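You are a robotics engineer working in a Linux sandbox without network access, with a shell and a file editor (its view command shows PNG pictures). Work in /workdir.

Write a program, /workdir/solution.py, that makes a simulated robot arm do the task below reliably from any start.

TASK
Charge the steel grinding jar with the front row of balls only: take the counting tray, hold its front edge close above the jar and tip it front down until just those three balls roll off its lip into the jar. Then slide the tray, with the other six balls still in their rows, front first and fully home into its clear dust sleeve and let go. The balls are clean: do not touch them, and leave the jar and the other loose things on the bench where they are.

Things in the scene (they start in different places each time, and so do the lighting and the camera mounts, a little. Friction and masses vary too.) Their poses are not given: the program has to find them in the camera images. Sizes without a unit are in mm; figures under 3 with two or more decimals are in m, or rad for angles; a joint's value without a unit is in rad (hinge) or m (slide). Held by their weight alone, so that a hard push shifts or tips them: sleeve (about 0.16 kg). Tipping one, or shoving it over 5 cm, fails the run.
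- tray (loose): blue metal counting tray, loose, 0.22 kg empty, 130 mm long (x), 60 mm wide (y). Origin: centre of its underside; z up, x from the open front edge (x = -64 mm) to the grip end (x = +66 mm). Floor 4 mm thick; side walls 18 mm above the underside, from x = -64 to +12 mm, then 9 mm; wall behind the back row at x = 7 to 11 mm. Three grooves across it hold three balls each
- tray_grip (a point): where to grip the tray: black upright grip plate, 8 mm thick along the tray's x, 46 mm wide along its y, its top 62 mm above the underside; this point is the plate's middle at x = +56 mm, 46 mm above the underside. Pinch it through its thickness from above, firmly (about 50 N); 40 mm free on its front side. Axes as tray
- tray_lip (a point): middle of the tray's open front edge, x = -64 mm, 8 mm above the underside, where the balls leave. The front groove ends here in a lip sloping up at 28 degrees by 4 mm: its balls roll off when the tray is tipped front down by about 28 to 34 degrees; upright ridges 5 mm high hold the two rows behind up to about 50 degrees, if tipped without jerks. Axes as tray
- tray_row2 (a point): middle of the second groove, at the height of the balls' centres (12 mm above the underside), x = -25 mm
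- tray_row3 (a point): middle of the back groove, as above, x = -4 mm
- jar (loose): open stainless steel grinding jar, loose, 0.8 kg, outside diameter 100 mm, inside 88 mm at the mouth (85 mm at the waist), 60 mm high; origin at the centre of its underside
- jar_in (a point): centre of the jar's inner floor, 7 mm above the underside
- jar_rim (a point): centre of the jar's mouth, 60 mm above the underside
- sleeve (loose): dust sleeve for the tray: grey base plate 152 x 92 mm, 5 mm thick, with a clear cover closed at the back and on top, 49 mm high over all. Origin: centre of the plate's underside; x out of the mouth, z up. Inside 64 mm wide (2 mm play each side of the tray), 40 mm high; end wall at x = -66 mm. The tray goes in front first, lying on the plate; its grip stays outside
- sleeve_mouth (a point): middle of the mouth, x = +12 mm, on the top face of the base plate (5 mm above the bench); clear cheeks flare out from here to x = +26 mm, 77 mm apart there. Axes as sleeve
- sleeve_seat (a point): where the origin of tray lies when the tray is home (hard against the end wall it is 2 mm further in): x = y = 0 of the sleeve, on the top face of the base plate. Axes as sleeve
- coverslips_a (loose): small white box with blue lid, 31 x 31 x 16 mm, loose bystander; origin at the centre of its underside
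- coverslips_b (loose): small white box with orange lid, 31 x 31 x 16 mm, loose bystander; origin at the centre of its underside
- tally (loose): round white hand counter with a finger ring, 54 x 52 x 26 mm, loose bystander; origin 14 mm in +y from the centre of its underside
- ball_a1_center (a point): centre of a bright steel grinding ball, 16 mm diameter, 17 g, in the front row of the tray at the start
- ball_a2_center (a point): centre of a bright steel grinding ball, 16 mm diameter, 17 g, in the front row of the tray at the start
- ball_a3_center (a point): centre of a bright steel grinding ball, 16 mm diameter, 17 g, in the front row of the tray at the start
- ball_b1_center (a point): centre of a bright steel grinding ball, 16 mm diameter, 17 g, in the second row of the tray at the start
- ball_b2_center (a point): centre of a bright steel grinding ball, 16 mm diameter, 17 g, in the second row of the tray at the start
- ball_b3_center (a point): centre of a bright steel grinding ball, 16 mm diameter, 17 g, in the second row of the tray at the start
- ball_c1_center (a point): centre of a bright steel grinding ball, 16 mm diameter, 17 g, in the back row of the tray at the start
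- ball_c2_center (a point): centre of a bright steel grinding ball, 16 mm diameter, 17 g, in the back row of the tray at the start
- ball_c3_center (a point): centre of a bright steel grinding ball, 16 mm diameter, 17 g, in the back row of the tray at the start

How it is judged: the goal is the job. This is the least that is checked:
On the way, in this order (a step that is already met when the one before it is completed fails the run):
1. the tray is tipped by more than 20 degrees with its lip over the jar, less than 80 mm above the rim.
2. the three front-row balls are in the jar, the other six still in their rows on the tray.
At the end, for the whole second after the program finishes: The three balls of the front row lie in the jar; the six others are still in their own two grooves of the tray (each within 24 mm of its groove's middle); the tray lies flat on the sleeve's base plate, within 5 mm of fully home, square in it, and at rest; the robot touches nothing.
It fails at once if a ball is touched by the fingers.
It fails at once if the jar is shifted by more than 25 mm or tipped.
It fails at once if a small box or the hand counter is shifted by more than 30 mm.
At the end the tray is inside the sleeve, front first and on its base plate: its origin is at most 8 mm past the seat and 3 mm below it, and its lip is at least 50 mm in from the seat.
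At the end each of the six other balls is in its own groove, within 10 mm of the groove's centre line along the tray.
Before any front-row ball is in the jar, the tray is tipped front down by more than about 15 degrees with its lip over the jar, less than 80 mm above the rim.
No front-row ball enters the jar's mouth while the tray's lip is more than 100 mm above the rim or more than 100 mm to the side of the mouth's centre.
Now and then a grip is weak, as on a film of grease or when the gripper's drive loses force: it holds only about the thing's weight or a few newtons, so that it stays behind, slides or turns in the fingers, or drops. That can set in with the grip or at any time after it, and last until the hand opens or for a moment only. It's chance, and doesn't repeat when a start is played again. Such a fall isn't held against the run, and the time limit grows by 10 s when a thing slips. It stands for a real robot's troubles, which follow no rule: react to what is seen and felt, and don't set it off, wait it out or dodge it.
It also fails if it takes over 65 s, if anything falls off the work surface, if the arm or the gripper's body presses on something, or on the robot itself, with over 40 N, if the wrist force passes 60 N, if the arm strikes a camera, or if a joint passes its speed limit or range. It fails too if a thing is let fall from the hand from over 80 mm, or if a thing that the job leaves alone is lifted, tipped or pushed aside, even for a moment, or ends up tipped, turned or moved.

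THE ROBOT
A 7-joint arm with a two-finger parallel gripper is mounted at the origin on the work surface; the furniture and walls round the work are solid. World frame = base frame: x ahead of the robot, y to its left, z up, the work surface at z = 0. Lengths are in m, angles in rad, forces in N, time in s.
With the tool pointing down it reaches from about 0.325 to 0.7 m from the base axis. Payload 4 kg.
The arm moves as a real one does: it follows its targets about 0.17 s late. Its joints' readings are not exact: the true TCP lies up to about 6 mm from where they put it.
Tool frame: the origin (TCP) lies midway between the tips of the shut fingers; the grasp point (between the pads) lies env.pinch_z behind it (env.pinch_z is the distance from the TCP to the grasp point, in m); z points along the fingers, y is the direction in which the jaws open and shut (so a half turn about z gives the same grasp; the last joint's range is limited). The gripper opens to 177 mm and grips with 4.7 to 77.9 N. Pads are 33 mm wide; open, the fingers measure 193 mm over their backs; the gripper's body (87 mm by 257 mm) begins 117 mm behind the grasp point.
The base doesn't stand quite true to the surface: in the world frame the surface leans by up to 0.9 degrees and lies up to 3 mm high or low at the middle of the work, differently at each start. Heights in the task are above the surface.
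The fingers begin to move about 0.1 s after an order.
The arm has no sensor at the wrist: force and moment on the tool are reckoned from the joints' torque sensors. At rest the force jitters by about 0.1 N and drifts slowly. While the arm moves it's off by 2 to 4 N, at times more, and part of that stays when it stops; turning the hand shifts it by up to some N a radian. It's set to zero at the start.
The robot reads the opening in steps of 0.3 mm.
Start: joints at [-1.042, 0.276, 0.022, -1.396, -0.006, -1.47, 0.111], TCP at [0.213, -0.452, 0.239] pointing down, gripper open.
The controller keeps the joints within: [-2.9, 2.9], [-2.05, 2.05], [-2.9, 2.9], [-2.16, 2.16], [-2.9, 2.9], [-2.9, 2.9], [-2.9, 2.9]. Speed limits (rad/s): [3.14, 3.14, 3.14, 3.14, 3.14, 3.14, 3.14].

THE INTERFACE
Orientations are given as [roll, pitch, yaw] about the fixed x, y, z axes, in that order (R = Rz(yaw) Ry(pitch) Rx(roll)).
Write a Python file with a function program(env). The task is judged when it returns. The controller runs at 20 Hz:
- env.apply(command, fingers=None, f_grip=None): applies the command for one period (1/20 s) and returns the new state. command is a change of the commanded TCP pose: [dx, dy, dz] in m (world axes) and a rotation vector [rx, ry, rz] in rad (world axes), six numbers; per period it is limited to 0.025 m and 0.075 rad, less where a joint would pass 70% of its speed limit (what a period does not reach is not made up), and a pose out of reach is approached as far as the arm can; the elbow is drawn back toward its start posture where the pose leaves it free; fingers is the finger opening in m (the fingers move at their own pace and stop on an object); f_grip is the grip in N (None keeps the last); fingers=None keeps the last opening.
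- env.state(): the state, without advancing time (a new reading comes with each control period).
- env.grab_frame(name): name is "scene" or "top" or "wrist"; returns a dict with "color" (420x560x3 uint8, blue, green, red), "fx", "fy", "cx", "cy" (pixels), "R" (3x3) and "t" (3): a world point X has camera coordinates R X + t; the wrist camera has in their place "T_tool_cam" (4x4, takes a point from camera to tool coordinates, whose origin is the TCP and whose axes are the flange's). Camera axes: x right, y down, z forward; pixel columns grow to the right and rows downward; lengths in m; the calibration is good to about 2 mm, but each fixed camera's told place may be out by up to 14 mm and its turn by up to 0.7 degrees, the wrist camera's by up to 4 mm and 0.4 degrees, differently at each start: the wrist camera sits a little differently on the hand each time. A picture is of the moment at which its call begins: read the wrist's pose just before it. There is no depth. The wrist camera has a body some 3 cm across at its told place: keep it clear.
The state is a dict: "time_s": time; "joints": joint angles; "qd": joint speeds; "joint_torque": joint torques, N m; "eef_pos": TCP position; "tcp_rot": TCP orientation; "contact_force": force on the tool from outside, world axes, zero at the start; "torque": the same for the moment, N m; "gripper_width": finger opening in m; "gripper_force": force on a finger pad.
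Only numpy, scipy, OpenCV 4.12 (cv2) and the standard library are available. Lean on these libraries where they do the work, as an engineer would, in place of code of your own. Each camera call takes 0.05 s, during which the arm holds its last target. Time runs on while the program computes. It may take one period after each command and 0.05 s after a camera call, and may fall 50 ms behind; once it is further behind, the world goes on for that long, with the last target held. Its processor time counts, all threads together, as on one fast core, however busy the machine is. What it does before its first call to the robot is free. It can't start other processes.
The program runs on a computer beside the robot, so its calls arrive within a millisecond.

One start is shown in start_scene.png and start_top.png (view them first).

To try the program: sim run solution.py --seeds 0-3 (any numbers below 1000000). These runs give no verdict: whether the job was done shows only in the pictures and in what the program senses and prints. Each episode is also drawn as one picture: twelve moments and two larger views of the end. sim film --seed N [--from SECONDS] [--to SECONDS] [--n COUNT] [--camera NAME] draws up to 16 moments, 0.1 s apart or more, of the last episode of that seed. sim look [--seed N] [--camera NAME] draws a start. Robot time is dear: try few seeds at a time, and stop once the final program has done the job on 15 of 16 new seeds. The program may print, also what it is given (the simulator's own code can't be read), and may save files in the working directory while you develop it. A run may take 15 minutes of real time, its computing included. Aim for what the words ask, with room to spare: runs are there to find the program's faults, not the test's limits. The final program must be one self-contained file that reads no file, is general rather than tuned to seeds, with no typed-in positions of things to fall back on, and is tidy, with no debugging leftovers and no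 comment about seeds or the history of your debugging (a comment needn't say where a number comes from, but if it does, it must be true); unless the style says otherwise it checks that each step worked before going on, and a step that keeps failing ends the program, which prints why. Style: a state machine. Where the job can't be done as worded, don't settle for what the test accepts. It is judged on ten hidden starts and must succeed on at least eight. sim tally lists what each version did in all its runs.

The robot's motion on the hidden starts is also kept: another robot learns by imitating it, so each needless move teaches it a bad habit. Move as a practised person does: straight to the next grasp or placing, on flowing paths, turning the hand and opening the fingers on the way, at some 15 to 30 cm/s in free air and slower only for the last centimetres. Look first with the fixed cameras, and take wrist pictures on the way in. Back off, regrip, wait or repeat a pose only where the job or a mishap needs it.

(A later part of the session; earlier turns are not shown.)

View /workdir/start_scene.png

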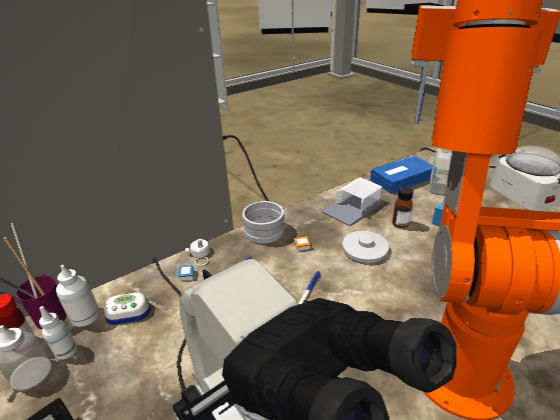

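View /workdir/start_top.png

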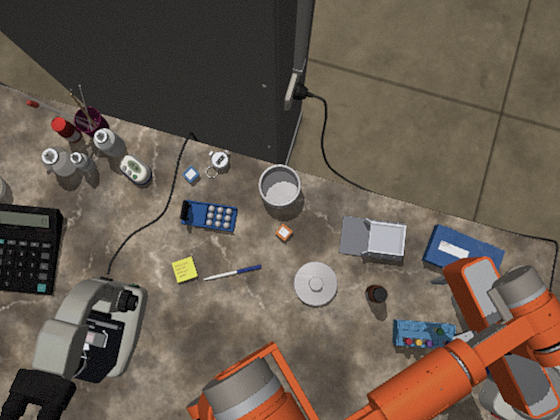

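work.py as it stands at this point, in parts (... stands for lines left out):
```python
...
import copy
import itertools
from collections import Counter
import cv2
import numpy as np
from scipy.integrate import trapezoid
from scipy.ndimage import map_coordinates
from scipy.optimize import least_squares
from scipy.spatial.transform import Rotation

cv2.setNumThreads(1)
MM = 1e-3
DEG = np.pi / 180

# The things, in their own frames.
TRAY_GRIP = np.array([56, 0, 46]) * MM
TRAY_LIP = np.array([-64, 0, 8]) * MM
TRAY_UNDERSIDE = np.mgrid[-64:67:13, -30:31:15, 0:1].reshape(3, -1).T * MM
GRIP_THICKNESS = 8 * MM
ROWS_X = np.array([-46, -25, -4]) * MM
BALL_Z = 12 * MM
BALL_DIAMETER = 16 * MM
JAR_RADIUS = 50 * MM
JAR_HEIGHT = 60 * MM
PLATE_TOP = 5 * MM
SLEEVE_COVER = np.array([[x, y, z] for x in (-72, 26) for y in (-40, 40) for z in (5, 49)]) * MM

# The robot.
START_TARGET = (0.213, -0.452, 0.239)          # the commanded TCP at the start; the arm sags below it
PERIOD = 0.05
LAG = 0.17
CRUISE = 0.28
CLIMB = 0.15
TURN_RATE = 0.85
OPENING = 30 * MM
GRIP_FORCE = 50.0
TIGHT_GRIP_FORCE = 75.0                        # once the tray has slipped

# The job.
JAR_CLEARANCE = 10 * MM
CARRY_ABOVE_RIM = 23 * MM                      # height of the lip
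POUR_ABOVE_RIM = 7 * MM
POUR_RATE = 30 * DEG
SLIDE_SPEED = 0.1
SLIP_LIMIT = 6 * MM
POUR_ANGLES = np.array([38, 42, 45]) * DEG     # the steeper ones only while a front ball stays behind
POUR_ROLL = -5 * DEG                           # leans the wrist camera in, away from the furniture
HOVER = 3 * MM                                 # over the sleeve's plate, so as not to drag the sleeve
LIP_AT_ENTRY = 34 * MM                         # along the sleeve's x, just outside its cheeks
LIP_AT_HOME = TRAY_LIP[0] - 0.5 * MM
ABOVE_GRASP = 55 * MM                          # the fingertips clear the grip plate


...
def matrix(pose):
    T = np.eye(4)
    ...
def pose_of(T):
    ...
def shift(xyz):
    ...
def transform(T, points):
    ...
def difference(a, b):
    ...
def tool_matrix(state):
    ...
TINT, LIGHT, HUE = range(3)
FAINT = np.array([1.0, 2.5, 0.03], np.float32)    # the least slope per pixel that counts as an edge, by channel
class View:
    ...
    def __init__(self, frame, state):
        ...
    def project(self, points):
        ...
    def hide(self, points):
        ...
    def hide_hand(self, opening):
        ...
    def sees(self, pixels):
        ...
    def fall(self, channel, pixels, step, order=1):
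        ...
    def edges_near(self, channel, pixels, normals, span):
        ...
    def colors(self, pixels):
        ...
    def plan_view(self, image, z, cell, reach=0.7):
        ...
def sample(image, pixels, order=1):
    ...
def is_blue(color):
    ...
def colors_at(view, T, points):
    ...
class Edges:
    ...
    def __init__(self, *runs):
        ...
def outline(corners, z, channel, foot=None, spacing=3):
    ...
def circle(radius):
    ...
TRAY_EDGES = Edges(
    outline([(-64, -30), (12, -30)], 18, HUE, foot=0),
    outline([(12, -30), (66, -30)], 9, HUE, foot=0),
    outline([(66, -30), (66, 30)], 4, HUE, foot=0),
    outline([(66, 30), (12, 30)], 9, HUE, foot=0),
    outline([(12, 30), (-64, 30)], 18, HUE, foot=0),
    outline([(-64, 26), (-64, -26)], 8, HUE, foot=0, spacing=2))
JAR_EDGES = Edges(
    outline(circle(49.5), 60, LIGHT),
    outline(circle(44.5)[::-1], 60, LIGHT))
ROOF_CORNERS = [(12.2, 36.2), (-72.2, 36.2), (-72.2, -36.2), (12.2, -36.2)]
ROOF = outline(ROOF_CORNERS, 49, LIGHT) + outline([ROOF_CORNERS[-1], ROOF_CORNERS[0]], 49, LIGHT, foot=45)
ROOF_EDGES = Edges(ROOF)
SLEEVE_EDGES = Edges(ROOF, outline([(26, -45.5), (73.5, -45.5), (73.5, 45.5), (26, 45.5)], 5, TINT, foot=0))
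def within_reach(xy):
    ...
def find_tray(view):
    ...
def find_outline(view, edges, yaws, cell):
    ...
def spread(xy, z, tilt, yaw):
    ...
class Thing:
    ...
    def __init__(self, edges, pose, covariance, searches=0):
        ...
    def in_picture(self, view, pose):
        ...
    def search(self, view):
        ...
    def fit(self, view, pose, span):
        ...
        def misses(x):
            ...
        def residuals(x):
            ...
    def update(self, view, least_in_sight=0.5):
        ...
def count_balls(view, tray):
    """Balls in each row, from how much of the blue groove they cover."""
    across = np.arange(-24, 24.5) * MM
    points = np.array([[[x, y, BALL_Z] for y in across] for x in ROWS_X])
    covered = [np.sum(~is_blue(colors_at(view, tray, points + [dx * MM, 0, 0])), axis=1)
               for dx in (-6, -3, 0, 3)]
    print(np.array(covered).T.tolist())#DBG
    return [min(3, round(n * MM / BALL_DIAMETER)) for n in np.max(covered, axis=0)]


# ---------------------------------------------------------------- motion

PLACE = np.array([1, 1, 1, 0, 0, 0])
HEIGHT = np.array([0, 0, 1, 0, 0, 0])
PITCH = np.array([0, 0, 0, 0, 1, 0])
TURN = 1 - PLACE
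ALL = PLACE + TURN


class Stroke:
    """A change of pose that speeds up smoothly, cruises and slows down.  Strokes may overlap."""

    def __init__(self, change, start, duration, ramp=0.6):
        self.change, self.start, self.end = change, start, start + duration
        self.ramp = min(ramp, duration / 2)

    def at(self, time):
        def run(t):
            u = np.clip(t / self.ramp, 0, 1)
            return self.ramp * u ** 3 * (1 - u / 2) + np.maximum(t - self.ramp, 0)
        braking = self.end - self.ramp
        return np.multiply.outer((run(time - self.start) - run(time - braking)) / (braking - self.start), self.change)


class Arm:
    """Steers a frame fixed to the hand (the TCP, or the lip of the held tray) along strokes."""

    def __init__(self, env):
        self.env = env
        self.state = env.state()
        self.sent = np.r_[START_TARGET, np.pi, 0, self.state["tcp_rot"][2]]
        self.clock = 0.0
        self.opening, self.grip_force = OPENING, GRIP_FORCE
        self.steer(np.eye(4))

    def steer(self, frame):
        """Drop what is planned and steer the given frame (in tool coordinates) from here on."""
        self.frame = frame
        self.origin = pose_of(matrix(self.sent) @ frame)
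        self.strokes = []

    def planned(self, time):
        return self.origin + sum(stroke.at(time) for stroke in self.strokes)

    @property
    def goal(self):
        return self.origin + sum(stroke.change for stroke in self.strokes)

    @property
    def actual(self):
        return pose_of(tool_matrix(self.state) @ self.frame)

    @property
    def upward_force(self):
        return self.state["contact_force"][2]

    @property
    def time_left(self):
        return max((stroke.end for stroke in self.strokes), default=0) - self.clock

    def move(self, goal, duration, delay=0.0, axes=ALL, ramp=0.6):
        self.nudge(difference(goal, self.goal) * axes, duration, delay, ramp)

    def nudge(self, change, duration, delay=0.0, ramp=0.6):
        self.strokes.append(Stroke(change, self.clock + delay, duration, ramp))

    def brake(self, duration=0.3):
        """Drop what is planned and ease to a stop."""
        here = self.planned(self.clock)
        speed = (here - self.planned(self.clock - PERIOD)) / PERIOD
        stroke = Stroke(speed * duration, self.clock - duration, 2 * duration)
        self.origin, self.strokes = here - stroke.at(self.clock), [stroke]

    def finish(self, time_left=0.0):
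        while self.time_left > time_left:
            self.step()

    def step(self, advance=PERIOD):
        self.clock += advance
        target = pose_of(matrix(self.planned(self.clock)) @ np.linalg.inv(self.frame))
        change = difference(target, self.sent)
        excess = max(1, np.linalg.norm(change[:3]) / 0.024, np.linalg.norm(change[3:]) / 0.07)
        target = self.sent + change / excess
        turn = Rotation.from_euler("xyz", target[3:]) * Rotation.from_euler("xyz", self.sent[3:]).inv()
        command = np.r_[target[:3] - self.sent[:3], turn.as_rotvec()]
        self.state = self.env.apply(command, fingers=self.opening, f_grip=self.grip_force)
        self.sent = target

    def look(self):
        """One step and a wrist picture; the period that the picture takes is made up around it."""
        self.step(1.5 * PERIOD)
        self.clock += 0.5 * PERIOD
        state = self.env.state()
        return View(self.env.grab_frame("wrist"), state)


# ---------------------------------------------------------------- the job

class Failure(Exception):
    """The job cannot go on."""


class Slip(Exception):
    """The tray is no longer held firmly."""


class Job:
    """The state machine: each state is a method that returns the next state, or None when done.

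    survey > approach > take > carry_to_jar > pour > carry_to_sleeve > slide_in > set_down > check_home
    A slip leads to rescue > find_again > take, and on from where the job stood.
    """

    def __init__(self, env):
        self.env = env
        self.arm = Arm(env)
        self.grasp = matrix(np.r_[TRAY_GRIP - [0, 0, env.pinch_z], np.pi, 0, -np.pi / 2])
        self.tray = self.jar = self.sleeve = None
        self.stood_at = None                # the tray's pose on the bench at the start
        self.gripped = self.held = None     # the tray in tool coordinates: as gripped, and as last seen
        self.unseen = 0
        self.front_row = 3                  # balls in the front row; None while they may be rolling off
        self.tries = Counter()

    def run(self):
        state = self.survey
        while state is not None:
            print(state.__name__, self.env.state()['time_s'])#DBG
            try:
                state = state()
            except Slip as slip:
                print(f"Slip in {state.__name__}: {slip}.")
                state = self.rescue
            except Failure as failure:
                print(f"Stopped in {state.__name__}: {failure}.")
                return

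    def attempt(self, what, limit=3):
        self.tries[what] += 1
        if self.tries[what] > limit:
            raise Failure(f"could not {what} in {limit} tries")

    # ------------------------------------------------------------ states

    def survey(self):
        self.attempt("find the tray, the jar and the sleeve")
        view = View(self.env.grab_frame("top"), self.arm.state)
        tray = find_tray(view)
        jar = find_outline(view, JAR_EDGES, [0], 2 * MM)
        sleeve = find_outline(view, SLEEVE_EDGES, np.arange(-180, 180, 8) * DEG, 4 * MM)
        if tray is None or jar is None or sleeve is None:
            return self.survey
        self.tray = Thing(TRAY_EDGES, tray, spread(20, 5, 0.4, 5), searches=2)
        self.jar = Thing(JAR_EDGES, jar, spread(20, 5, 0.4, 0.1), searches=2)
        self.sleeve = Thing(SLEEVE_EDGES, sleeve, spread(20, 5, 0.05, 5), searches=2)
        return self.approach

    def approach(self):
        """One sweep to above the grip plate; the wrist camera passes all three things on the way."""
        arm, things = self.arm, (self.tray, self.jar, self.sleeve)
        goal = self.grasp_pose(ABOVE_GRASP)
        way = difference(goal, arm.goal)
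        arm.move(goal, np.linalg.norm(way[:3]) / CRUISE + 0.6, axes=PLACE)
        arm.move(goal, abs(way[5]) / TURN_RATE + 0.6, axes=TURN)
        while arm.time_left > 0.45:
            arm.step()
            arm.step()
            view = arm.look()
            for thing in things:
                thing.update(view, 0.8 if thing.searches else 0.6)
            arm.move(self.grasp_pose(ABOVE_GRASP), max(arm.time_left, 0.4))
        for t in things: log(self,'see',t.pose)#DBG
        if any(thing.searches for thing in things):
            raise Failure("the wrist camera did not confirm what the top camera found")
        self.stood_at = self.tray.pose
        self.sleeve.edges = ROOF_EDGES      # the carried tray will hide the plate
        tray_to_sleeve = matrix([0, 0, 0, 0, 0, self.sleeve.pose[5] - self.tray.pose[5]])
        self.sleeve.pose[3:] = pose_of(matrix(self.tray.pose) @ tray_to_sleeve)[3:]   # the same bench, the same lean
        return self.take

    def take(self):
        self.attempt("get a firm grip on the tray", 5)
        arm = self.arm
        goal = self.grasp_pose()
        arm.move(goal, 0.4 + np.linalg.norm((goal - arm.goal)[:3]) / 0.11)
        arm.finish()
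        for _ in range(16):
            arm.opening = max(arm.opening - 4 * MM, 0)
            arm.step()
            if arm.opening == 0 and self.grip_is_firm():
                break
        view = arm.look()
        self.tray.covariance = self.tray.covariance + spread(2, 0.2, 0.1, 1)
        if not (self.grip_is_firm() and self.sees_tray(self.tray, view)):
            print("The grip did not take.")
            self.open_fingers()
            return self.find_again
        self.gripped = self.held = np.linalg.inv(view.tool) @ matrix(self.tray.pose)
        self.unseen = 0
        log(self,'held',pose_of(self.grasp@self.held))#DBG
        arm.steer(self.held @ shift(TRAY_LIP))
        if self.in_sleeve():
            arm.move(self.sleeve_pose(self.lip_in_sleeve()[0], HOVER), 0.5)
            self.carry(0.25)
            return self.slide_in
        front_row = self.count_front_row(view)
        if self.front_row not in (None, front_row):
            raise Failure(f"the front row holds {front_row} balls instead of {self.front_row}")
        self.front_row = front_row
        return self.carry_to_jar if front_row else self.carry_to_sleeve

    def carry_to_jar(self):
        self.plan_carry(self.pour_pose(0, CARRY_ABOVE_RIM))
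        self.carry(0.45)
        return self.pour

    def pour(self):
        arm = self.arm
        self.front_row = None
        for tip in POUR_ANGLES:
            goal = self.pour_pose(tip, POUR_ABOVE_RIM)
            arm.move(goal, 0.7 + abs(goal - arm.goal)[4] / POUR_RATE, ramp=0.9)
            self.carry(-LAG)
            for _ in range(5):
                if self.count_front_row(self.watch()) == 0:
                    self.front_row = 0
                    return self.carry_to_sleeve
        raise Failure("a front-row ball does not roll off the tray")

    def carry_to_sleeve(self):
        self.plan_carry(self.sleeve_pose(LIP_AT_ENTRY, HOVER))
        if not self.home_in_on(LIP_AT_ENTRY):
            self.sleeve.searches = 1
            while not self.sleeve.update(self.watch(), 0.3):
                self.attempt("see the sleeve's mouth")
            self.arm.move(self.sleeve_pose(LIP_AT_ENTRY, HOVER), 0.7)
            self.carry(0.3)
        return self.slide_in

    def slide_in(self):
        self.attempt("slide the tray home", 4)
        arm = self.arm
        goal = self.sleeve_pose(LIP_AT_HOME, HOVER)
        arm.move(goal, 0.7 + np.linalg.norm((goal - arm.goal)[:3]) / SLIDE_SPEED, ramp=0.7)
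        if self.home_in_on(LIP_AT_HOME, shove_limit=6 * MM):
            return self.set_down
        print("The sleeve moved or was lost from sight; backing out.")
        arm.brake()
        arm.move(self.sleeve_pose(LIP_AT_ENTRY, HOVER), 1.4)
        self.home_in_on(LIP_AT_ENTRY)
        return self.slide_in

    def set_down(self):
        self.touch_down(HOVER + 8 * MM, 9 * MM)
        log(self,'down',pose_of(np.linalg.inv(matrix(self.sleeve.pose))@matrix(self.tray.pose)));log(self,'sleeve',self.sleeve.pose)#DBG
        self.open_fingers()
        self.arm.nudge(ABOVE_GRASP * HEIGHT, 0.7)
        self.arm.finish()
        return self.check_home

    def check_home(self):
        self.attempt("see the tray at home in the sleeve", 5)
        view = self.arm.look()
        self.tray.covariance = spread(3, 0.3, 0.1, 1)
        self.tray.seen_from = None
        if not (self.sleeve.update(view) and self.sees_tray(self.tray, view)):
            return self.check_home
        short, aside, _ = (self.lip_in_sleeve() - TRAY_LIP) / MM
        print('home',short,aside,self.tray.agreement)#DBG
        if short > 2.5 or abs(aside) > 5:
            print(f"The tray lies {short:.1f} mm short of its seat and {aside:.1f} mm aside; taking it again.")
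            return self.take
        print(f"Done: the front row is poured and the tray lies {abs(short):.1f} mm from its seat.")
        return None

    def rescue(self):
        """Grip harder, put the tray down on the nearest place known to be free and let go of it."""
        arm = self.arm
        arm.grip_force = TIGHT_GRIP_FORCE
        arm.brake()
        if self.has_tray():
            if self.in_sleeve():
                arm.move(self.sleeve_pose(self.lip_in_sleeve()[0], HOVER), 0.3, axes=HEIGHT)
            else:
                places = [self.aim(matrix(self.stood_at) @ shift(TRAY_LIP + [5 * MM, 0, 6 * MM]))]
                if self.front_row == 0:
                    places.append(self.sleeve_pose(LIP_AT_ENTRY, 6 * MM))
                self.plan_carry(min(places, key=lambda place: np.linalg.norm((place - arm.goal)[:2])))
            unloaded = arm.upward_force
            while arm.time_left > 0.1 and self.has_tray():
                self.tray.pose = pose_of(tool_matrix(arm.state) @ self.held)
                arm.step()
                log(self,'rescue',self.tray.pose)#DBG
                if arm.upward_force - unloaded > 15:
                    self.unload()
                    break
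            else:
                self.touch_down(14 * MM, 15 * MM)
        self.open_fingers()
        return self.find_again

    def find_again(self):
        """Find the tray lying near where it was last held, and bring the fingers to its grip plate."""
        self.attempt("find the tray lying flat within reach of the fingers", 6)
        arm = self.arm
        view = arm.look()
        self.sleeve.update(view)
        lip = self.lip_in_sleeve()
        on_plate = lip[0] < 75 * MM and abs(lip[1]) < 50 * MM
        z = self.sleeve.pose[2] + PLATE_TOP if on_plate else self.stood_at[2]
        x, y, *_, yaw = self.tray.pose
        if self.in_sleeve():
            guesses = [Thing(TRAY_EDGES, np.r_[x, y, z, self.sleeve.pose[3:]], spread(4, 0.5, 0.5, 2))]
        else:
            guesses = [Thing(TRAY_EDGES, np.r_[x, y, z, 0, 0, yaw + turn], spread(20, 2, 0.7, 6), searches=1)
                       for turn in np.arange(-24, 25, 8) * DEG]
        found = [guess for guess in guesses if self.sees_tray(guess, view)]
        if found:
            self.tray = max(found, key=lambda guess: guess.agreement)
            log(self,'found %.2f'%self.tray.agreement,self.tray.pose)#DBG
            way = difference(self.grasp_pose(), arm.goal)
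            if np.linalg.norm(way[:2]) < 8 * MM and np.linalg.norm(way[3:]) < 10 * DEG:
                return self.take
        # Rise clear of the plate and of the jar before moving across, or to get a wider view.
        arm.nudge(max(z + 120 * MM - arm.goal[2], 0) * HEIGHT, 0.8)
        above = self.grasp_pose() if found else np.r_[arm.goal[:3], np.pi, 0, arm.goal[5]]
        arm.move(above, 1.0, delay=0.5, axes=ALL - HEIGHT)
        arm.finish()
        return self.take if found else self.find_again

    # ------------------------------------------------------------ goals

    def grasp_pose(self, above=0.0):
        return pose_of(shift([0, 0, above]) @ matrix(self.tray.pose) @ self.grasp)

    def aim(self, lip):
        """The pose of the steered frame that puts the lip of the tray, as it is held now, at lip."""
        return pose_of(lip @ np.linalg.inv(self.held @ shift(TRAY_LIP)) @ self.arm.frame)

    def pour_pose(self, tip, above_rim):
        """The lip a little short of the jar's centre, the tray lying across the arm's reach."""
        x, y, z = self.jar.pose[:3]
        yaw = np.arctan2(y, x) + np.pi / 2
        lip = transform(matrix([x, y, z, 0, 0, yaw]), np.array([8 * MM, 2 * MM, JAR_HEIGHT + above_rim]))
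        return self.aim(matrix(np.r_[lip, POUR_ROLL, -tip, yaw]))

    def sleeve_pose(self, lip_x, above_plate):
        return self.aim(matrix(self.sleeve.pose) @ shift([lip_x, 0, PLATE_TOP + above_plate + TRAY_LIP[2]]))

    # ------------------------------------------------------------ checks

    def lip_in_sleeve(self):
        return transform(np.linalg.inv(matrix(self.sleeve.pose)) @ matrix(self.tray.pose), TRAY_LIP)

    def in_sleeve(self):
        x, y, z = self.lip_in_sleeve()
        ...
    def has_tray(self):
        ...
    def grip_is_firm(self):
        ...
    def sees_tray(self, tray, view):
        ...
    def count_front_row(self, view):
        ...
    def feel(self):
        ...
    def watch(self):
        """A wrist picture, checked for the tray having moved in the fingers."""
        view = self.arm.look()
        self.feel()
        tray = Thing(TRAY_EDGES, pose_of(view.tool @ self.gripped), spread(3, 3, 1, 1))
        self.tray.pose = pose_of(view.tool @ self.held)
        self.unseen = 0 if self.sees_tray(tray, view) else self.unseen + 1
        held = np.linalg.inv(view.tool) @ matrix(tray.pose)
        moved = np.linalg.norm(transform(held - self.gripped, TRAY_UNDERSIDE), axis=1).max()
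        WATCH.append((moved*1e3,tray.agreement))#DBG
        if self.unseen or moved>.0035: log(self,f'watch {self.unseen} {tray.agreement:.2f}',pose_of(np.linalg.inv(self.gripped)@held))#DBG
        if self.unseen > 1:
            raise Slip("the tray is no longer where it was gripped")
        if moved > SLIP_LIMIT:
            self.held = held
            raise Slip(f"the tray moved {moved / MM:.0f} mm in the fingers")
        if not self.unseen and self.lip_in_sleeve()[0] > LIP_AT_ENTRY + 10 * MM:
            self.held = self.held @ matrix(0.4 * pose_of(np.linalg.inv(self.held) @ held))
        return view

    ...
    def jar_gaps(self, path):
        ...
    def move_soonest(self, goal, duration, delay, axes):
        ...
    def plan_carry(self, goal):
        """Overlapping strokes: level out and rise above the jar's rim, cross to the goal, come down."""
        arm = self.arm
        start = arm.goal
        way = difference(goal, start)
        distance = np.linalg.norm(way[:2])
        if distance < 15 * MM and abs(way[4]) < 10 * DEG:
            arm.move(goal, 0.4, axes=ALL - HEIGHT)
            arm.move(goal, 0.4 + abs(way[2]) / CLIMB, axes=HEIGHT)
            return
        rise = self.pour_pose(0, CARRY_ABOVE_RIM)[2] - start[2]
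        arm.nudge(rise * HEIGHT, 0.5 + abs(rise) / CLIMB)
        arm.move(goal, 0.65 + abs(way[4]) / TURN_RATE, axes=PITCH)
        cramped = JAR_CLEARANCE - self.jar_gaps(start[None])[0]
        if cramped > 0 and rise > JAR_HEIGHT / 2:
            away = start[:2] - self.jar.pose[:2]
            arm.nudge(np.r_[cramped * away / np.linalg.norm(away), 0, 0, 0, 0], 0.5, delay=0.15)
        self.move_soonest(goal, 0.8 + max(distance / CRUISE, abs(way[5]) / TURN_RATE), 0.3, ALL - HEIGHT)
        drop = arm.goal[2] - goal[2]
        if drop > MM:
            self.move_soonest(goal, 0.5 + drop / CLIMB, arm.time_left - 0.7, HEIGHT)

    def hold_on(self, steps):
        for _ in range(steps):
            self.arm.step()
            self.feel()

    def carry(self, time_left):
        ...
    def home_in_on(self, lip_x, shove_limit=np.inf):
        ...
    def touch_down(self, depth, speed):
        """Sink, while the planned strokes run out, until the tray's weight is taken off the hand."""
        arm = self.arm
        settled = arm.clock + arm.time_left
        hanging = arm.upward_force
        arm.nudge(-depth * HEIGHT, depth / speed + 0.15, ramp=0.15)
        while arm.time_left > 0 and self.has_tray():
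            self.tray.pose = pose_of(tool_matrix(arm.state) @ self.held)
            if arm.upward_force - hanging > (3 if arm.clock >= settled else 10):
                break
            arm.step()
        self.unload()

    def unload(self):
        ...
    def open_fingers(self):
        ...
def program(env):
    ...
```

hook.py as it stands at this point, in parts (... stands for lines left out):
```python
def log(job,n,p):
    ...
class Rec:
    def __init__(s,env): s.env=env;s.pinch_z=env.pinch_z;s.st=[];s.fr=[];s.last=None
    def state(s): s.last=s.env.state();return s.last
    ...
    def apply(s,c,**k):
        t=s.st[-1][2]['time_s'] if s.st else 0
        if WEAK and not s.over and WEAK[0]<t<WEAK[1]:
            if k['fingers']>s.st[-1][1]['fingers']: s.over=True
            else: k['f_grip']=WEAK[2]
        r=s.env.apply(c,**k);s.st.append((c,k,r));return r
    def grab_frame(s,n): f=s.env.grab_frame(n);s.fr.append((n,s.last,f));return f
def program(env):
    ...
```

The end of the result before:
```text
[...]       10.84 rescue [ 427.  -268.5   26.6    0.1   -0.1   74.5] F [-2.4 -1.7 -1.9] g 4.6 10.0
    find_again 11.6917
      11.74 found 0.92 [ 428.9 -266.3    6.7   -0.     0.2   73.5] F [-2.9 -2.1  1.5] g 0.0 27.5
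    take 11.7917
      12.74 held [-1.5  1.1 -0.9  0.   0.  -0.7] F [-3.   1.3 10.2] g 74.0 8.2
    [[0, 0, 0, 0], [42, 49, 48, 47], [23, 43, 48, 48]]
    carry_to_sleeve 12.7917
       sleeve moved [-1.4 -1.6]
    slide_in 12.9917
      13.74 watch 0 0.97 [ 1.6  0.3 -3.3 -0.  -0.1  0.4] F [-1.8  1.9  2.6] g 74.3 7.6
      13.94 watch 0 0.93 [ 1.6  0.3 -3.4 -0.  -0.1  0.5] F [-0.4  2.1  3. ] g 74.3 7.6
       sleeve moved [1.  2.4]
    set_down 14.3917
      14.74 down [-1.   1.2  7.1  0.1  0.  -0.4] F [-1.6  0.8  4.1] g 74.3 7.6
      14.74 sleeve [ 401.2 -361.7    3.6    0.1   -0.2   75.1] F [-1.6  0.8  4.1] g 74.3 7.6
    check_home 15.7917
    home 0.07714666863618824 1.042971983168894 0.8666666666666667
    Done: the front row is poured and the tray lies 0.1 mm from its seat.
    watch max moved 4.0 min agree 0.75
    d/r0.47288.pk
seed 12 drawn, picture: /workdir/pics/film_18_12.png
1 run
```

```bash
cd /workdir; python3 - <<'E'
s=open('work.py').read()
def rep(a,b):
    global s
    assert a in s,a
    s=s.replace(a,b)
rep("""            self.carry(-LAG)
""","""            try:
                self.carry(-LAG)
            except Slip:
                # With the lip over the jar, tipping on is safer than carrying the front row away.
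                while arm.time_left > -LAG and self.has_tray():
                    arm.step()
                raise
""")
a=s.index("    def rescue(self)");b=s.index("        found = [guess")
s=s[:a]+'''    def rescue(self):
        """Grip harder, put the tray down on the nearest place known to be free and let go of it."""
        arm = self.arm
        arm.grip_force = TIGHT_GRIP_FORCE
        arm.brake()
        self.follow_hand()
        if self.has_tray():
            self.plan_landing()
            hanging = arm.upward_force
            while arm.time_left > 0.1 and self.has_tray():
                arm.step()
                self.follow_hand()
                log(self,'rescue',self.tray.pose) if VERB else 0#DBG
                if arm.upward_force - hanging > 10:
                    self.unload()
                    break
            else:
                self.touch_down(14 * MM, 15 * MM)
        self.open_fingers()
        return self.find_again

    def find_again(self):
        """Find the tray lying near where it was last held, and bring the fingers to its grip plate."""
        self.attempt("find the tray lying flat near the hand", 6)
        arm = self.arm
        view = arm.look()
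        self.sleeve.update(view)
        resting = self.resting_pose()
        if self.in_sleeve():
            guesses = [Thing(TRAY_EDGES, resting, spread(4, 0.5, 0.5, 2))]
        else:
            guesses = [Thing(TRAY_EDGES, resting + [0, 0, 0, 0, 0, turn], spread(20, 2, 0.7, 6), searches=1)
                       for turn in np.arange(-24, 25, 8) * DEG]
'''+s[b:]
rep("max(z + 120 * MM - arm.goal[2], 0)","max(resting[2] + 120 * MM - arm.goal[2], 0)")
rep("""    # ------------------------------------------------------------ checks
""",'''    # ------------------------------------------------------------ estimates and checks

    def follow_hand(self):
        self.tray.pose = pose_of(tool_matrix(self.arm.state) @ self.held)

    def resting_pose(self):
        """How the tray lies below its last known pose: on the bench, on the sleeve's plate or half on it."""
        x, y, *_, yaw = self.tray.pose
        lip_x, lip_y, _ = self.lip_in_sleeve()
        if lip_x > PLATE_END or abs(lip_y) > 60 * MM:
            return np.r_[x, y, self.stood_at[2], 0, 0, yaw]
        overhang = lip_x + TRAY_LENGTH - PLATE_END
        if overhang < TRAY_LENGTH / 2:
            return np.r_[x, y, self.sleeve.pose[2] + PLATE_TOP, 0, 0, yaw]
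        pitch = PLATE_TOP / overhang
        return np.r_[x, y, self.sleeve.pose[2] + pitch * TRAY_LENGTH / 2, 0, pitch, yaw]
''')
rep("PLATE_TOP = 5 * MM\n","PLATE_TOP = 5 * MM\nPLATE_END = 74 * MM\n");rep("TRAY_GRIP = ","TRAY_LENGTH = 130 * MM\nTRAY_GRIP = ")
rep("    def hold_on(",'''    def plan_landing(self):
        arm = self.arm
        if self.in_sleeve():
            arm.move(self.sleeve_pose(self.lip_in_sleeve()[0], HOVER), 0.3, axes=HEIGHT)
            return
        places = [self.aim(matrix(self.stood_at) @ shift(TRAY_LIP + [5 * MM, 0, 6 * MM]))]
        if self.front_row == 0:
            places.append(self.sleeve_pose(LIP_AT_ENTRY, 6 * MM))
        self.plan_carry(min(places, key=lambda place: np.linalg.norm((place - arm.goal)[:2])))
        if arm.time_left > 1 and not self.grip_is_firm():
            # Weak jaws let the front droop: hold it up until the tray is nearly down.
            front_up = 12 * DEG * (PITCH + (TRAY_GRIP - TRAY_LIP)[0] * HEIGHT)
            arm.nudge(front_up, 0.3, ramp=0.1)
            arm.nudge(-front_up, 0.5, delay=arm.time_left - 0.6)

    def hold_on(''')
rep("""            self.tray.pose = pose_of(tool_matrix(arm.state) @ self.held)
            if arm.upward""","""            self.follow_hand()
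            if arm.upward""")
rep("        self.tray.pose = pose_of(view.tool @ self.held)\n","        self.follow_hand()\n")
open('work.py','w').write(s)
h=open('hook.py').read()
h=h.replace("            else: k['f_grip']=WEAK[2]\n        r=s.env.apply(c,**k);","            else: k['f_grip']=WEAK[2]\n        kk=dict(k)\n        if WEAK and k['f_grip']==0: kk=dict(fingers=.02,f_grip=50)\n        r=s.env.apply(c,**kk);")
open('hook.py','w').write(h)
E
for w in "11 4.95,99,4.7" "13 6.6,99,4.7" "14 11.2,99,4.7" "15 4.55,5.3,0"; do set -- $w; cat work.py hook.py > dev.py; echo "WEAK=($2)" >> dev.py; sim run dev.py --seeds $1 | grep -v ' see '; done
```

```text
seed 11: ran (9.44 s, 0.39 s of it while the program computed)
  peaks (forces smoothed over 0.04 s; joint_speed as a share of its limit): {'wrist_N': 27.68, 'joint_speed': 0.31}
  printed:
    survey 0.0
    approach 0.4417
    take 2.8417
      4.29 held [-1.9  0.1  1.6  0.   0.1 -0.1] F [ 2.  -0.   0.8] g 49.9 7.9
    [[46, 49, 48, 42], [44, 49, 48, 43], [44, 49, 49, 44]]
    carry_to_jar 4.3417
      5.04 feel [403.1  68.    2.2   0.2   0.5  70.7] F [ 1.3  0.9 -3.1] g 4.8 9.7
    Slip in carry_to_jar: the grip went weak.
    rescue 5.0917
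    find_again 6.9417
      6.99 found 0.89 [406.9  74.2  -9.   -0.    0.1  70.4] F [ 1.5  2.1 -0.6] g 0.0 27.5
    take 7.0417
      8.09 held [-4.5 -0.   0.8 -0.   0.  -0. ] F [ 2.9 -0.1  4.9] g 75.0 7.6
    [[17, 16, 15, 7], [36, 48, 49, 49], [27, 46, 49, 49]]
    Stopped in take: the front row holds 1 balls instead of 3.
    watch max moved 2.7 min agree 0.94
    d/r0.47546.pk
seed 11 drawn, picture: /workdir/pics/film_19_11.png
1 run
seed 13: ran (18.39 s, 0.44 s of it while the program computed)
  peaks (forces smoothed over 0.04 s; joint_speed as a share of its limit): {'wrist_N': 5.6, 'joint_speed': 0.5}
  printed:
    survey 0.0
    approach 0.425
    take 3.025
      4.47 held [-3.9 -1.1  1.  -0.1  0.1  0.1] F [ 2.9 -1.7 -0.3] g 50.0 7.9
    [[43, 49, 49, 45], [39, 47, 49, 48], [27, 42, 49, 49]]
    carry_to_jar 4.525
    pour 5.775
      6.67 feel [489.9  30.5  77.7  -4.7  -4.9  85.3] F [ 1.9 -2.  -5.4] g 4.8 9.1
    Slip in pour: the grip went weak.
    rescue 7.925
    find_again 10.125
      10.18 found 0.95 [454.2  97.9   2.3  -0.2   0.5  80.2] F [ 3.2 -1.8  1.3] g 0.0 27.2
    take 10.2917
      11.29 held [-3.2  0.7 -0.1  0.1  0.4  0.3] F [4.2 0.3 3.9] g 75.0 7.6
    [[0, 0, 0, 0], [44, 49, 49, 48], [36, 49, 49, 49]]
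    carry_to_sleeve 11.3417
       sleeve moved [-0.7  0. ]
    slide_in 13.7417
       sleeve moved [0.7 1.7]
    set_down 15.1417
      15.94 down [-1.1 -1.2  3.3 -0.1  0.  -0. ] F [2.3 0.7 0.3] g 75.0 7.6
      15.94 sleeve [ 365.  -321.5    1.5    0.2   -0.3   74.3] F [2.3 0.7 0.3] g 75.0 7.6
    check_home 16.9917
    home -1.0547031411931722 -1.6419444801886756 0.8333333333333334
    Done: the front row is poured and the tray lies 1.1 mm from its seat.
    watch max moved 2.4 min agree 0.81
    d/r0.47295.pk
seed 13 drawn, picture: /workdir/pics/film_20_13.png
1 run
seed 14: ran (17.29 s, 0.39 s of it while the program computed)
  peaks (forces smoothed over 0.04 s; joint_speed as a share of its limit): {'wrist_N': 16.48, 'joint_speed': 0.3}
  printed:
    survey 0.0
    approach 0.4417
    take 3.0417
      4.49 held [-2.  -0.9  0.5 -0.2 -0.   0.2] F [ 0.1  0.9 -0.9] g 50.0 7.9
    [[43, 49, 49, 47], [43, 48, 49, 49], [37, 44, 49, 49]]
    carry_to_jar 4.5417
    pour 5.6417
    [[0, 0, 0, 0], [44, 47, 47, 47], [42, 47, 47, 47]]
    carry_to_sleeve 7.8917
       sleeve moved [-0.3 -2.5]
    slide_in 10.0917
      11.34 feel [ 378.7 -332.3    6.8   -0.     0.1   89.7] F [ 0.2  1.4 -5.3] g 4.7 8.2
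    Slip in slide_in: the grip went weak.
    rescue 11.3417
    find_again 12.4917
      12.54 found 0.83 [ 380.7 -363.4    4.3   -0.     0.    89.4] F [ 1.4  0.1 -1.4] g 0.0 27.5
    take 12.5917
      13.54 held [-1.1 -0.6  0.3 -0.1  0.1  0. ] F [0.1 2.6 1.1] g 74.9 7.6
    slide_in 13.8417
       sleeve moved [ 0.6 -0.5]
    set_down 14.2417
      14.84 down [-0.6  1.   5.6 -0.   0.  -0.5] F [ 0.7  2.7 -1.3] g 74.9 7.6
      14.84 sleeve [ 380.5 -363.6   -0.9    0.    -0.1   89.5] F [ 0.7  2.7 -1.3] g 74.9 7.6
    check_home 15.8917
    home -0.7146427453465498 1.275111416880217 0.8064516129032258
    Done: the front row is poured and the tray lies 0.7 mm from its seat.
    watch max moved 2.4 min agree 0.72
    d/r0.48776.pk
seed 14 drawn, picture: /workdir/pics/film_21_14.png
1 run
seed 15: ran (17.07 s, 0.42 s of it while the program computed)
  peaks (forces smoothed over 0.04 s; joint_speed as a share of its limit): {'wrist_N': 14.82, 'joint_speed': 0.3}
  printed:
    survey 0.0
    approach 0.4667
    take 3.0667
      4.52 held [ 1.6 -1.1  1.7  0.1  0.1 -0.1] F [-5.   0.3 -2.8] g 49.8 7.9
    [[47, 49, 47, 37], [43, 47, 49, 47], [39, 45, 49, 48]]
    carry_to_jar 4.5667
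      4.77 feel [446.3 100.5  -1.6   0.4   0.1  70.9] F [-4.3  0.  -0.1] g 0.0 12.0
    Slip in carry_to_jar: the grip went weak.
    rescue 4.8167
    find_again 5.9167
      5.97 found 0.91 [445.6 106.6  -1.1  -0.    0.   70.8] F [-4.1 -0.3  1.5] g 0.0 27.2
    take 6.0167
      6.97 held [ 2.2 -0.4  0.8  0.   0.   0. ] F [-3.9 -0.4  2.5] g 74.8 7.6
    [[41, 48, 49, 43], [44, 49, 49, 49], [36, 46, 49, 49]]
    carry_to_jar 7.0167
    pour 8.2667
    [[0, 0, 0, 0], [45, 46, 47, 46], [44, 47, 47, 46]]
    carry_to_sleeve 10.5167
       sleeve moved [-0.3 -0.1]
    slide_in 12.5167
       sleeve moved [ 0.1 -0.4]
    set_down 13.9167
      14.62 down [ 0.  -1.3  4.7 -0.  -0.  -0.1] F [-3.9  1.5  0.2] g 75.0 7.6
      14.62 sleeve [ 372.9 -340.1   -5.     0.3    0.1   73.5] F [-3.9  1.5  0.2] g 75.0 7.6
    check_home 15.6667
    home 0.8034729593785067 -1.8481034039849904 0.9032258064516129
    Done: the front row is poured and the tray lies 0.8 mm from its seat.
    watch max moved 3.4 min agree 0.73
    d/r0.47361.pk
seed 15 drawn, picture: /workdir/pics/film_22_15.png
1 run
```

```bash
cd /workdir; sim film --seed 11 --from 4.9 --to 6.4 --n 16 --camera wrist | tee o.txt; cp $(awk '{print $NF}' o.txt) m.png; python3 - <<'E'
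import pickle,numpy as np
np.set_printoptions(precision=1,suppress=True)
st,fr=pickle.load(open('d/r0.47546.pk','rb'))
for c,k,r in st:
    if 4.8<r['time_s']<6.9: print('%.2f'%r['time_s'],r['eef_pos']*1e3,r['tcp_rot']*57.3,'%.1f'%(r['gripper_width']*1e3),r['contact_force'])
import cv2
cv2.imwrite('m2.png',np.vstack([cv2.imread(f'pics/film_{n}.png')[675:] for n in ('20_13','21_14','22_15')]))
E
```

View /workdir/m.png

View /workdir/m2.png

```text
picture: /workdir/pics/part_1_11.png
4.89 [424.1 122.7  47.3] [179.8   0.  -19.2] 7.9 [ 3.4  0.8 -2.7]
4.94 [424.8 121.6  53.6] [179.9  -0.  -19.1] 7.9 [ 2.3  1.  -5. ]
4.99 [425.7 120.2  60.6] [179.9  -0.1 -19. ] 7.9 [ 1.7  0.4 -4. ]
5.04 [427.4 118.1  67.9] [180.   -0.2 -18.9] 9.7 [ 1.3  0.9 -3.1]
5.14 [433.2 111.5  81.4] [-180.    -0.7  -18.4] 16.7 [ 0.4 -0.5 -3.1]
5.19 [436.1 107.7  86.6] [-180.    -0.9  -17.9] 20.2 [ 0.9  0.1 -3.3]
5.24 [439.2 102.1  91.5] [179.5  -1.1 -17.5] 23.1 [ 1.7  0.7 -4.8]
5.29 [443.4  93.6  97. ] [178.1  -1.5 -17.7] 25.8 [ 2.4 -2.8 -2.6]
5.34 [446.7  88.6 100.6] [176.2  -1.7 -17.4] 26.1 [-0.4 -1.5 -2.9]
5.39 [449.4  87.3 102.5] [174.1  -1.8 -16.7] 22.9 [ 1.   0.4 -1.8]
5.44 [450.9  87.2 103.1] [172.1  -1.8 -16.2] 19.3 [ 0.8 -0.8 -2.1]
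5.49 [451.7  89.2 102.9] [170.6  -1.9 -15.7] 16.4 [ 1.8 -0.6 -2.6]
5.54 [451.9  90.9 102.6] [169.7  -1.9 -15.4] 15.5 [ 0.6  2.  -1.7]
5.59 [452.6  89.6 102. ] [168.9  -2.  -15.7] 16.4 [ 1.2 -0.5 -2.6]
5.64 [452.6  88.6 101.3] [168.4  -2.  -15.8] 17.9 [ 1.3  0.2 -2.2]
5.69 [452.4  88.7 100.5] [168.1  -2.  -16. ] 18.8 [ 2.4  0.3 -3. ]
5.74 [451.8  88.9 100.2] [167.8  -1.9 -16.1] 18.5 [ 2.5 -0.9 -1.8]
5.79 [450.9  89.3  99.9] [167.6  -1.9 -16.4] 18.5 [ 2.5 -1.4 -2.2]
5.84 [450.   91.1  99.8] [167.4  -1.9 -16.5] 18.5 [ 3.  -2.1 -2.3]
5.89 [448.6  94.7  99.4] [167.4  -1.7 -16.7] 18.5 [ 3.1 -2.5 -1.4]
5.94 [446.4  99.   98.4] [167.4  -1.5 -16.9] 18.5 [ 3.6 -1.7 -1.1]
5.99 [444.1 103.3  97. ] [167.4  -1.3 -17.2] 18.5 [ 3.3 -0.8 -0.7]
6.04 [441.6 107.6  94.7] [167.4  -1.1 -17.5] 18.5 [ 2.8 -0.1 -1.7]
6.09 [438.9 111.7  92. ] [167.4  -0.9 -17.9] 18.5 [ 1.6  0.1 -1.3]
6.14 [437.2 116.1  88.5] [167.4  -0.7 -18.3] 18.5 [ 0.9  0.7 -0.7]
6.19 [436.1 120.5  83.7] [167.5  -0.7 -18.7] 18.5 [ 2.   1.6 -0.4]
6.24 [434.1 124.4  77.5] [167.7  -0.5 -18.8] 18.5 [ 2.3  0.9 -1.2]
6.29 [431.6 128.4  70.7] [168.1  -0.3 -18.9] 18.5 [-0.6  2.2 -0.6]
6.34 [430.3 131.4  63.8] [169.1  -0.2 -19.3] 17.6 [ 2.1  1.  -0.9]
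6.39 [429.1 133.2  56.1] [170.3   0.1 -18.7] 14.9 [ 2.8  1.4 -1. ]
6.44 [427.2 133.6  48.8] [171.8   0.3 -18.7] 12.6 [ 2.   1.1 -0.7]
6.49 [426.2 133.4  42.8] [173.6   0.4 -18.8] 10.8 [ 1.4  0.6 -1.5]
6.54 [425.6 132.7  38. ] [175.2   0.5 -19. ] 9.4 [-0.   2.   3.6]
6.59 [426.4 131.8  35.4] [176.6   0.4 -19.5] 9.1 [ 0.1  2.6 10.9]
6.64 [428.  131.9  35.2] [177.7   0.1 -19.5] 7.9 [-3.   1.6 35.8]
6.69 [427.9 131.6  35.2] [178.3   0.1 -19.6] 7.9 [-2.2  1.4 25.7]
6.74 [427.2 131.   34.2] [178.7   0.1 -19.6] 9.1 [-0.4  2.2 -1. ]
6.79 [427.2 129.9  35.5] [178.9   0.1 -19.7] 12.3 [ 0.4  0.4 -0. ]
6.84 [427.3 130.1  36.9] [179.2   0.1 -19.6] 15.8 [ 1.1  1.4 -1.1]
6.89 [427.3 130.4  37.9] [179.3   0.1 -19.6] 19.6 [ 1.6  2.  -0.6]
```

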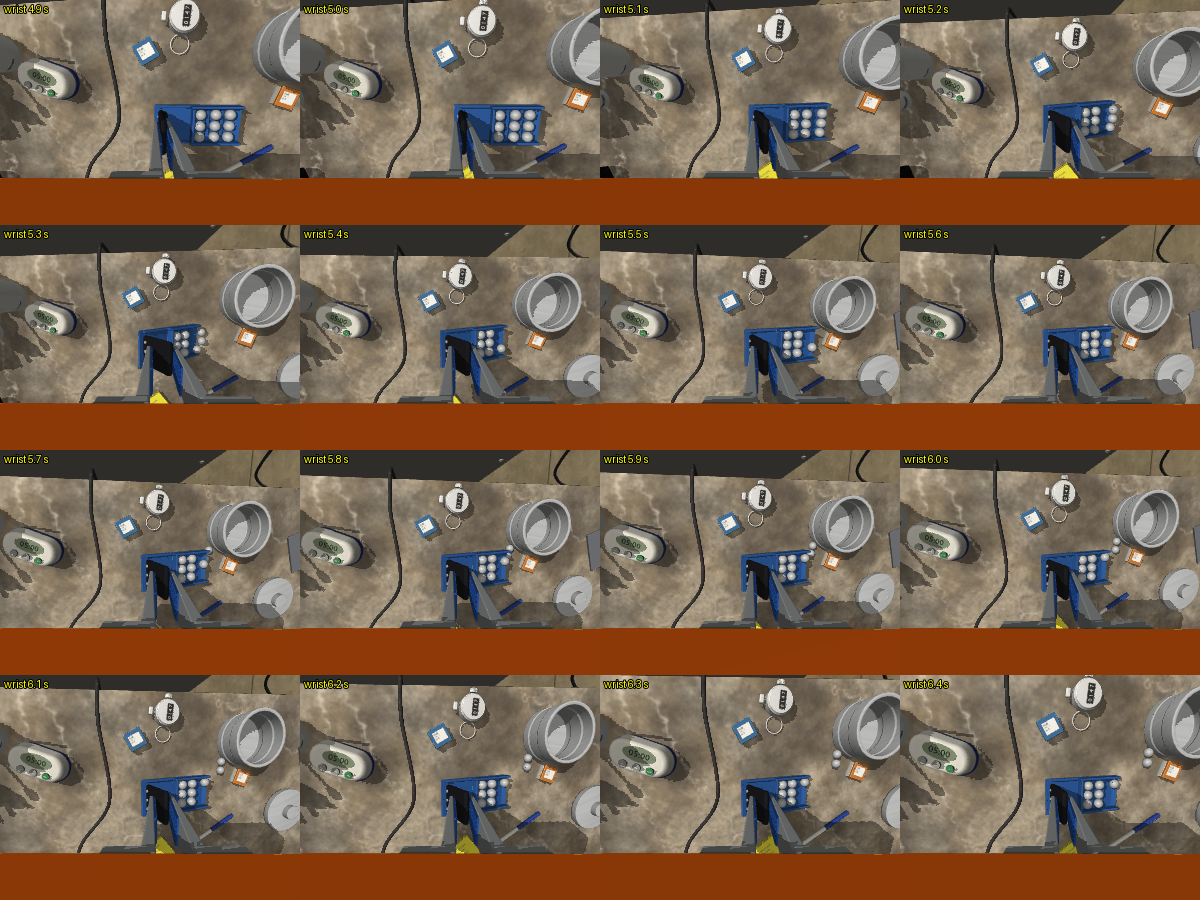

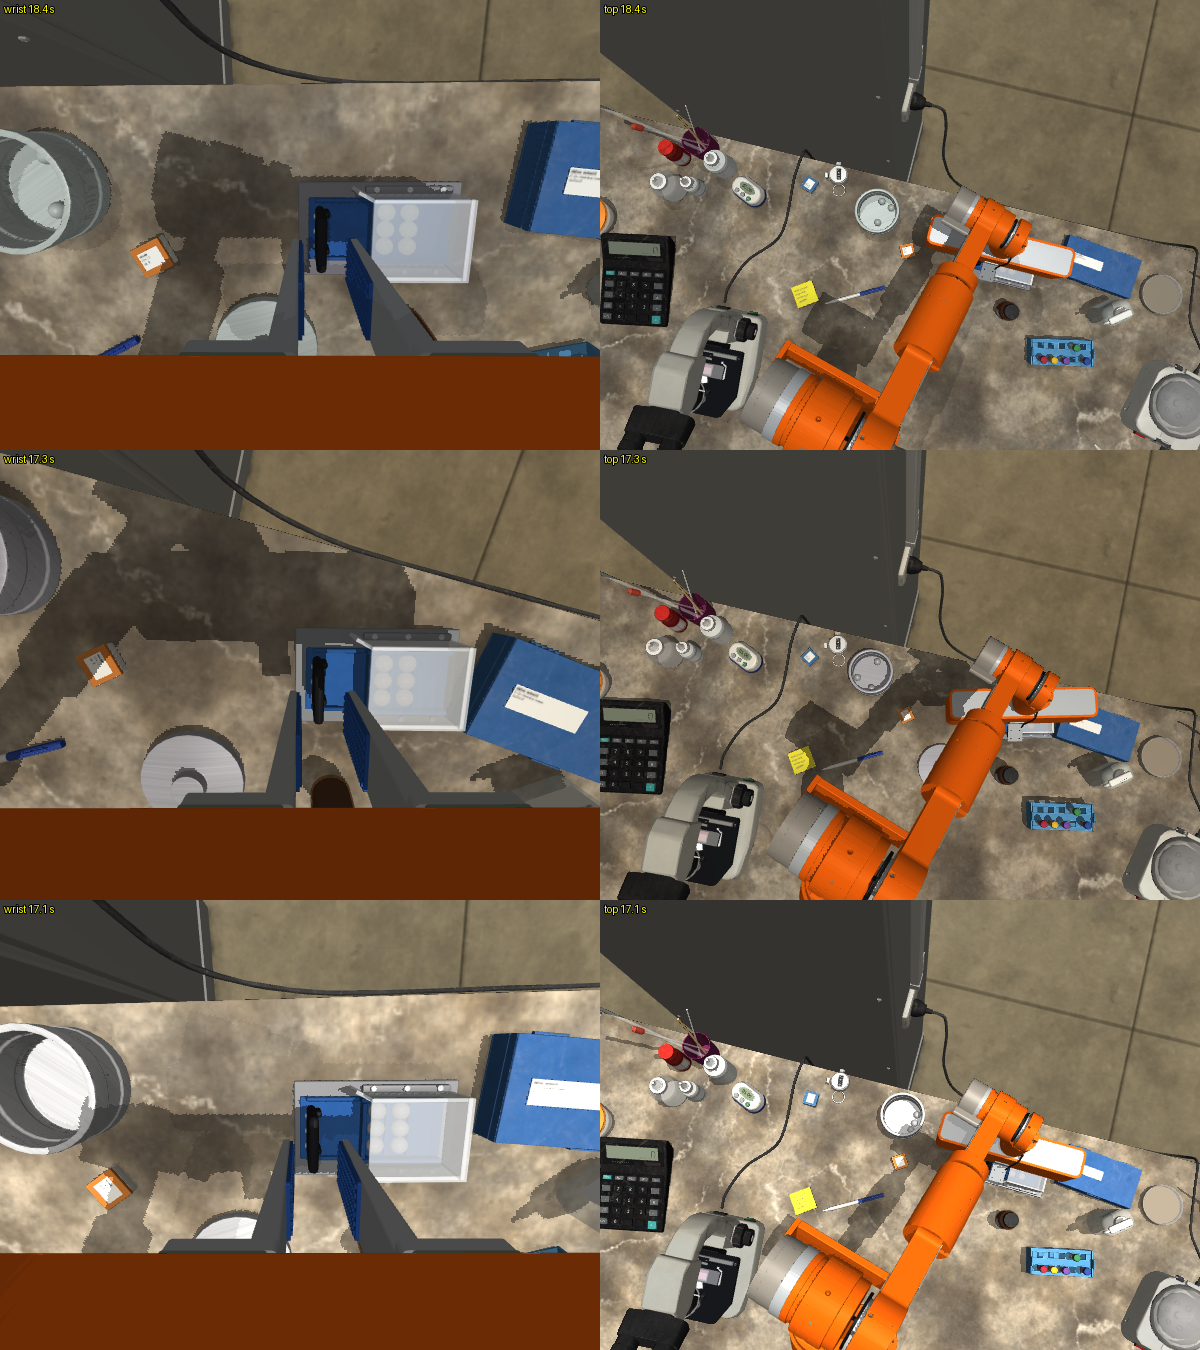

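```bash
cd /workdir; python3 - <<'E'
s=open('work.py').read()
def rep(a,b):
    global s
    assert a in s,a
    s=s.replace(a,b)
a=s.index("        if arm.time_left > 1 and not self.grip_is_firm");b=s.index("\n    def hold_on(")
s=s[:a]+s[b:]
rep("[5 * MM, 0, 6 * MM]","[5 * MM, 0, LANDING_HEIGHT]");rep("(LIP_AT_ENTRY, 6 * MM)","(LIP_AT_ENTRY, LANDING_HEIGHT)");rep("touch_down(14 * MM, 15 * MM)","touch_down(LANDING_HEIGHT + 7 * MM, 15 * MM)")
rep("SLIP_LIMIT = 6 * MM\n","SLIP_LIMIT = 6 * MM\nLANDING_HEIGHT = 9 * MM                        # a slipping tray is lowered by feel from here\n")
rep("        if distance < 15 * MM and abs(way[4]) < 10 * DEG:\n","        if np.linalg.norm((goal - arm.actual)[:2]) < 25 * MM and abs(way[4]) < 10 * DEG:\n")
rep("TIGHT_GRIP_FORCE\n        arm.brake()","TIGHT_GRIP_FORCE\n        arm.brake(0.2)");rep("arm.brake()","arm.brake(0.3)");rep("def brake(self, duration=0.3)","def brake(self, duration)")
open('work.py','w').write(s)
h=open('hook.py').read()
h=h.replace("fingers=.02,","fingers=.012,").replace("r=s.env.apply(c,**kk);","r=s.env.apply(c,**kk)\n        if k['f_grip']==0: r=dict(r,gripper_force=50.,gripper_width=.0079)\n        ")
open('hook.py','w').write(h)
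E
for w in "16 4.55,5.5,0" "17 9.95,10.4,0"; do set -- $w; cat work.py hook.py > dev.py; echo "WEAK=($2)" >> dev.py; sim run dev.py --seeds $1 ; done
```

```text
seed 16: ran (17.56 s, 0.46 s of it while the program computed)
  peaks (forces smoothed over 0.04 s; joint_speed as a share of its limit): {'wrist_N': 4.88, 'joint_speed': 0.3}
  printed:
    survey 0.0
    approach 0.4583
      2.81 see [432.3  60.3   2.    0.1   0.1  83.3] F [ 2.6 -0.9 -1.1] g 0.0 29.9
      2.81 see [494.6 -42.8   3.6  -0.4  -0.2   0. ] F [ 2.6 -0.9 -1.1] g 0.0 29.9
      2.81 see [ 408.6 -312.4    3.4    0.    -0.1   94.4] F [ 2.6 -0.9 -1.1] g 0.0 29.9
    take 2.8583
      4.31 held [-1.6 -0.9  0.6 -0.2 -0.1 -0.1] F [ 3.   0.8 -0.6] g 50.0 7.9
    [[43, 49, 48, 47], [41, 47, 49, 48], [34, 44, 49, 48]]
    carry_to_jar 4.3583
      4.81 watch 1 0.50 [-0. -0. -0. -0.  0. -0.] F [ 3.3 -0.4 -1.5] g 50.0 7.9
      5.06 watch 2 0.09 [ 0. -0. -0. -0.  0. -0.] F [ 2.2  0.1 -1.9] g 50.0 7.9
    Slip in carry_to_jar: the tray is no longer where it was gripped.
    rescue 5.1083
    find_again 6.0583
      6.11 found 0.95 [433.4  60.8   3.8  -0.1   0.5  84.2] F [ 2.9  1.8 -0.6] g 0.0 26.7
    take 6.2083
      7.51 held [-0.1 -1.   0.  -0.2  0.3  0.3] F [4.2 1.4 3.3] g 75.0 7.6
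    [[46, 49, 45, 40], [48, 48, 49, 46], [43, 46, 49, 46]]
    carry_to_jar 7.5583
    pour 8.9083
    [[0, 0, 0, 0], [40, 46, 47, 46], [40, 46, 47, 47]]
    carry_to_sleeve 11.2583
       sleeve moved [ 0.2 -1.5]
    slide_in 13.2583
       sleeve moved [0.2 2.8]
    set_down 14.6583
      15.11 down [-0.   0.3  5.8  0.  -0.1 -0.1] F [1.9 3.3 0.6] g 75.0 7.6
      15.11 sleeve [ 409.  -311.1    5.     0.2   -0.    94.1] F [1.9 3.3 0.6] g 75.0 7.6
    check_home 16.1583
    home -0.14164844917102792 0.244289180124291 0.8709677419354839
    Done: the front row is poured and the tray lies 0.1 mm from its seat.
    watch max moved 3.0 min agree 0.09
    d/r0.45987.pk
seed 16 drawn, picture: /workdir/pics/film_23_16.png
1 run
seed 17: ran (18.11 s, 0.51 s of it while the program computed)
  peaks (forces smoothed over 0.04 s; joint_speed as a share of its limit): {'wrist_N': 9.95, 'joint_speed': 0.3}
  printed:
    survey 0.0
    approach 0.4583
      3.01 see [427.5  79.2   3.4   0.1  -0.5  75.7] F [-0.8  0.4 -0.1] g 0.0 29.9
      3.01 see [509.9 -47.9   3.8   0.1  -0.7  -0. ] F [-0.8  0.4 -0.1] g 0.0 29.9
      3.01 see [ 389.  -317.1   -1.7   -0.    -0.1   87.9] F [-0.8  0.4 -0.1] g 0.0 29.9
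    take 3.0583
      4.51 held [-1.3 -0.6  0.7 -0.1 -0.  -0.1] F [ 0.7 -1.2 -0.4] g 50.0 7.9
    [[44, 49, 49, 44], [42, 48, 49, 48], [31, 44, 49, 49]]
    carry_to_jar 4.5583
    pour 5.6083
    [[0, 0, 0, 0], [42, 46, 47, 47], [41, 46, 47, 47]]
    carry_to_sleeve 7.8583
       sleeve moved [-0.4 -1.4]
    slide_in 9.8583
      10.21 watch 0 0.99 [ 0.2  0.5 -7.6 -0.  -0.   0.1] F [-1.9  0.1  1.8] g 50.0 7.9
    Slip in slide_in: the tray moved 8 mm in the fingers.
    rescue 10.2583
    find_again 11.8583
      11.91 found 0.97 [ 393.1 -220.5    2.4   -0.     3.1   87.8] F [-0.7 -2.4  0.5] g 0.0 27.2
    take 12.0083
      13.06 held [ 0.2 -0.1  0.8  0.   0.1 -0.1] F [-1.6 -1.3  1.3] g 75.0 7.6
    [[0, 0, 0, 0], [43, 47, 47, 47], [28, 44, 48, 48]]
    carry_to_sleeve 13.1083
       sleeve moved [ 0.1 -0.4]
    slide_in 13.3083
       sleeve moved [0.6 2.8]
    set_down 14.7083
      15.61 down [-0.9 -1.3  2.7 -0.1  0.  -0.2] F [-1.   2.9  4.3] g 75.0 7.6
      15.61 sleeve [ 389.4 -316.1   -0.     0.1   -0.5   87.8] F [-1.   2.9  4.3] g 75.0 7.6
    check_home 16.6583
    home -1.4117719804867257 -1.142844780708248 0.9032258064516129
    Done: the front row is poured and the tray lies 1.4 mm from its seat.
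    watch max moved 7.6 min agree 0.76
    d/r0.44952.pk
seed 17 drawn, picture: /workdir/pics/film_24_17.png
1 run
```

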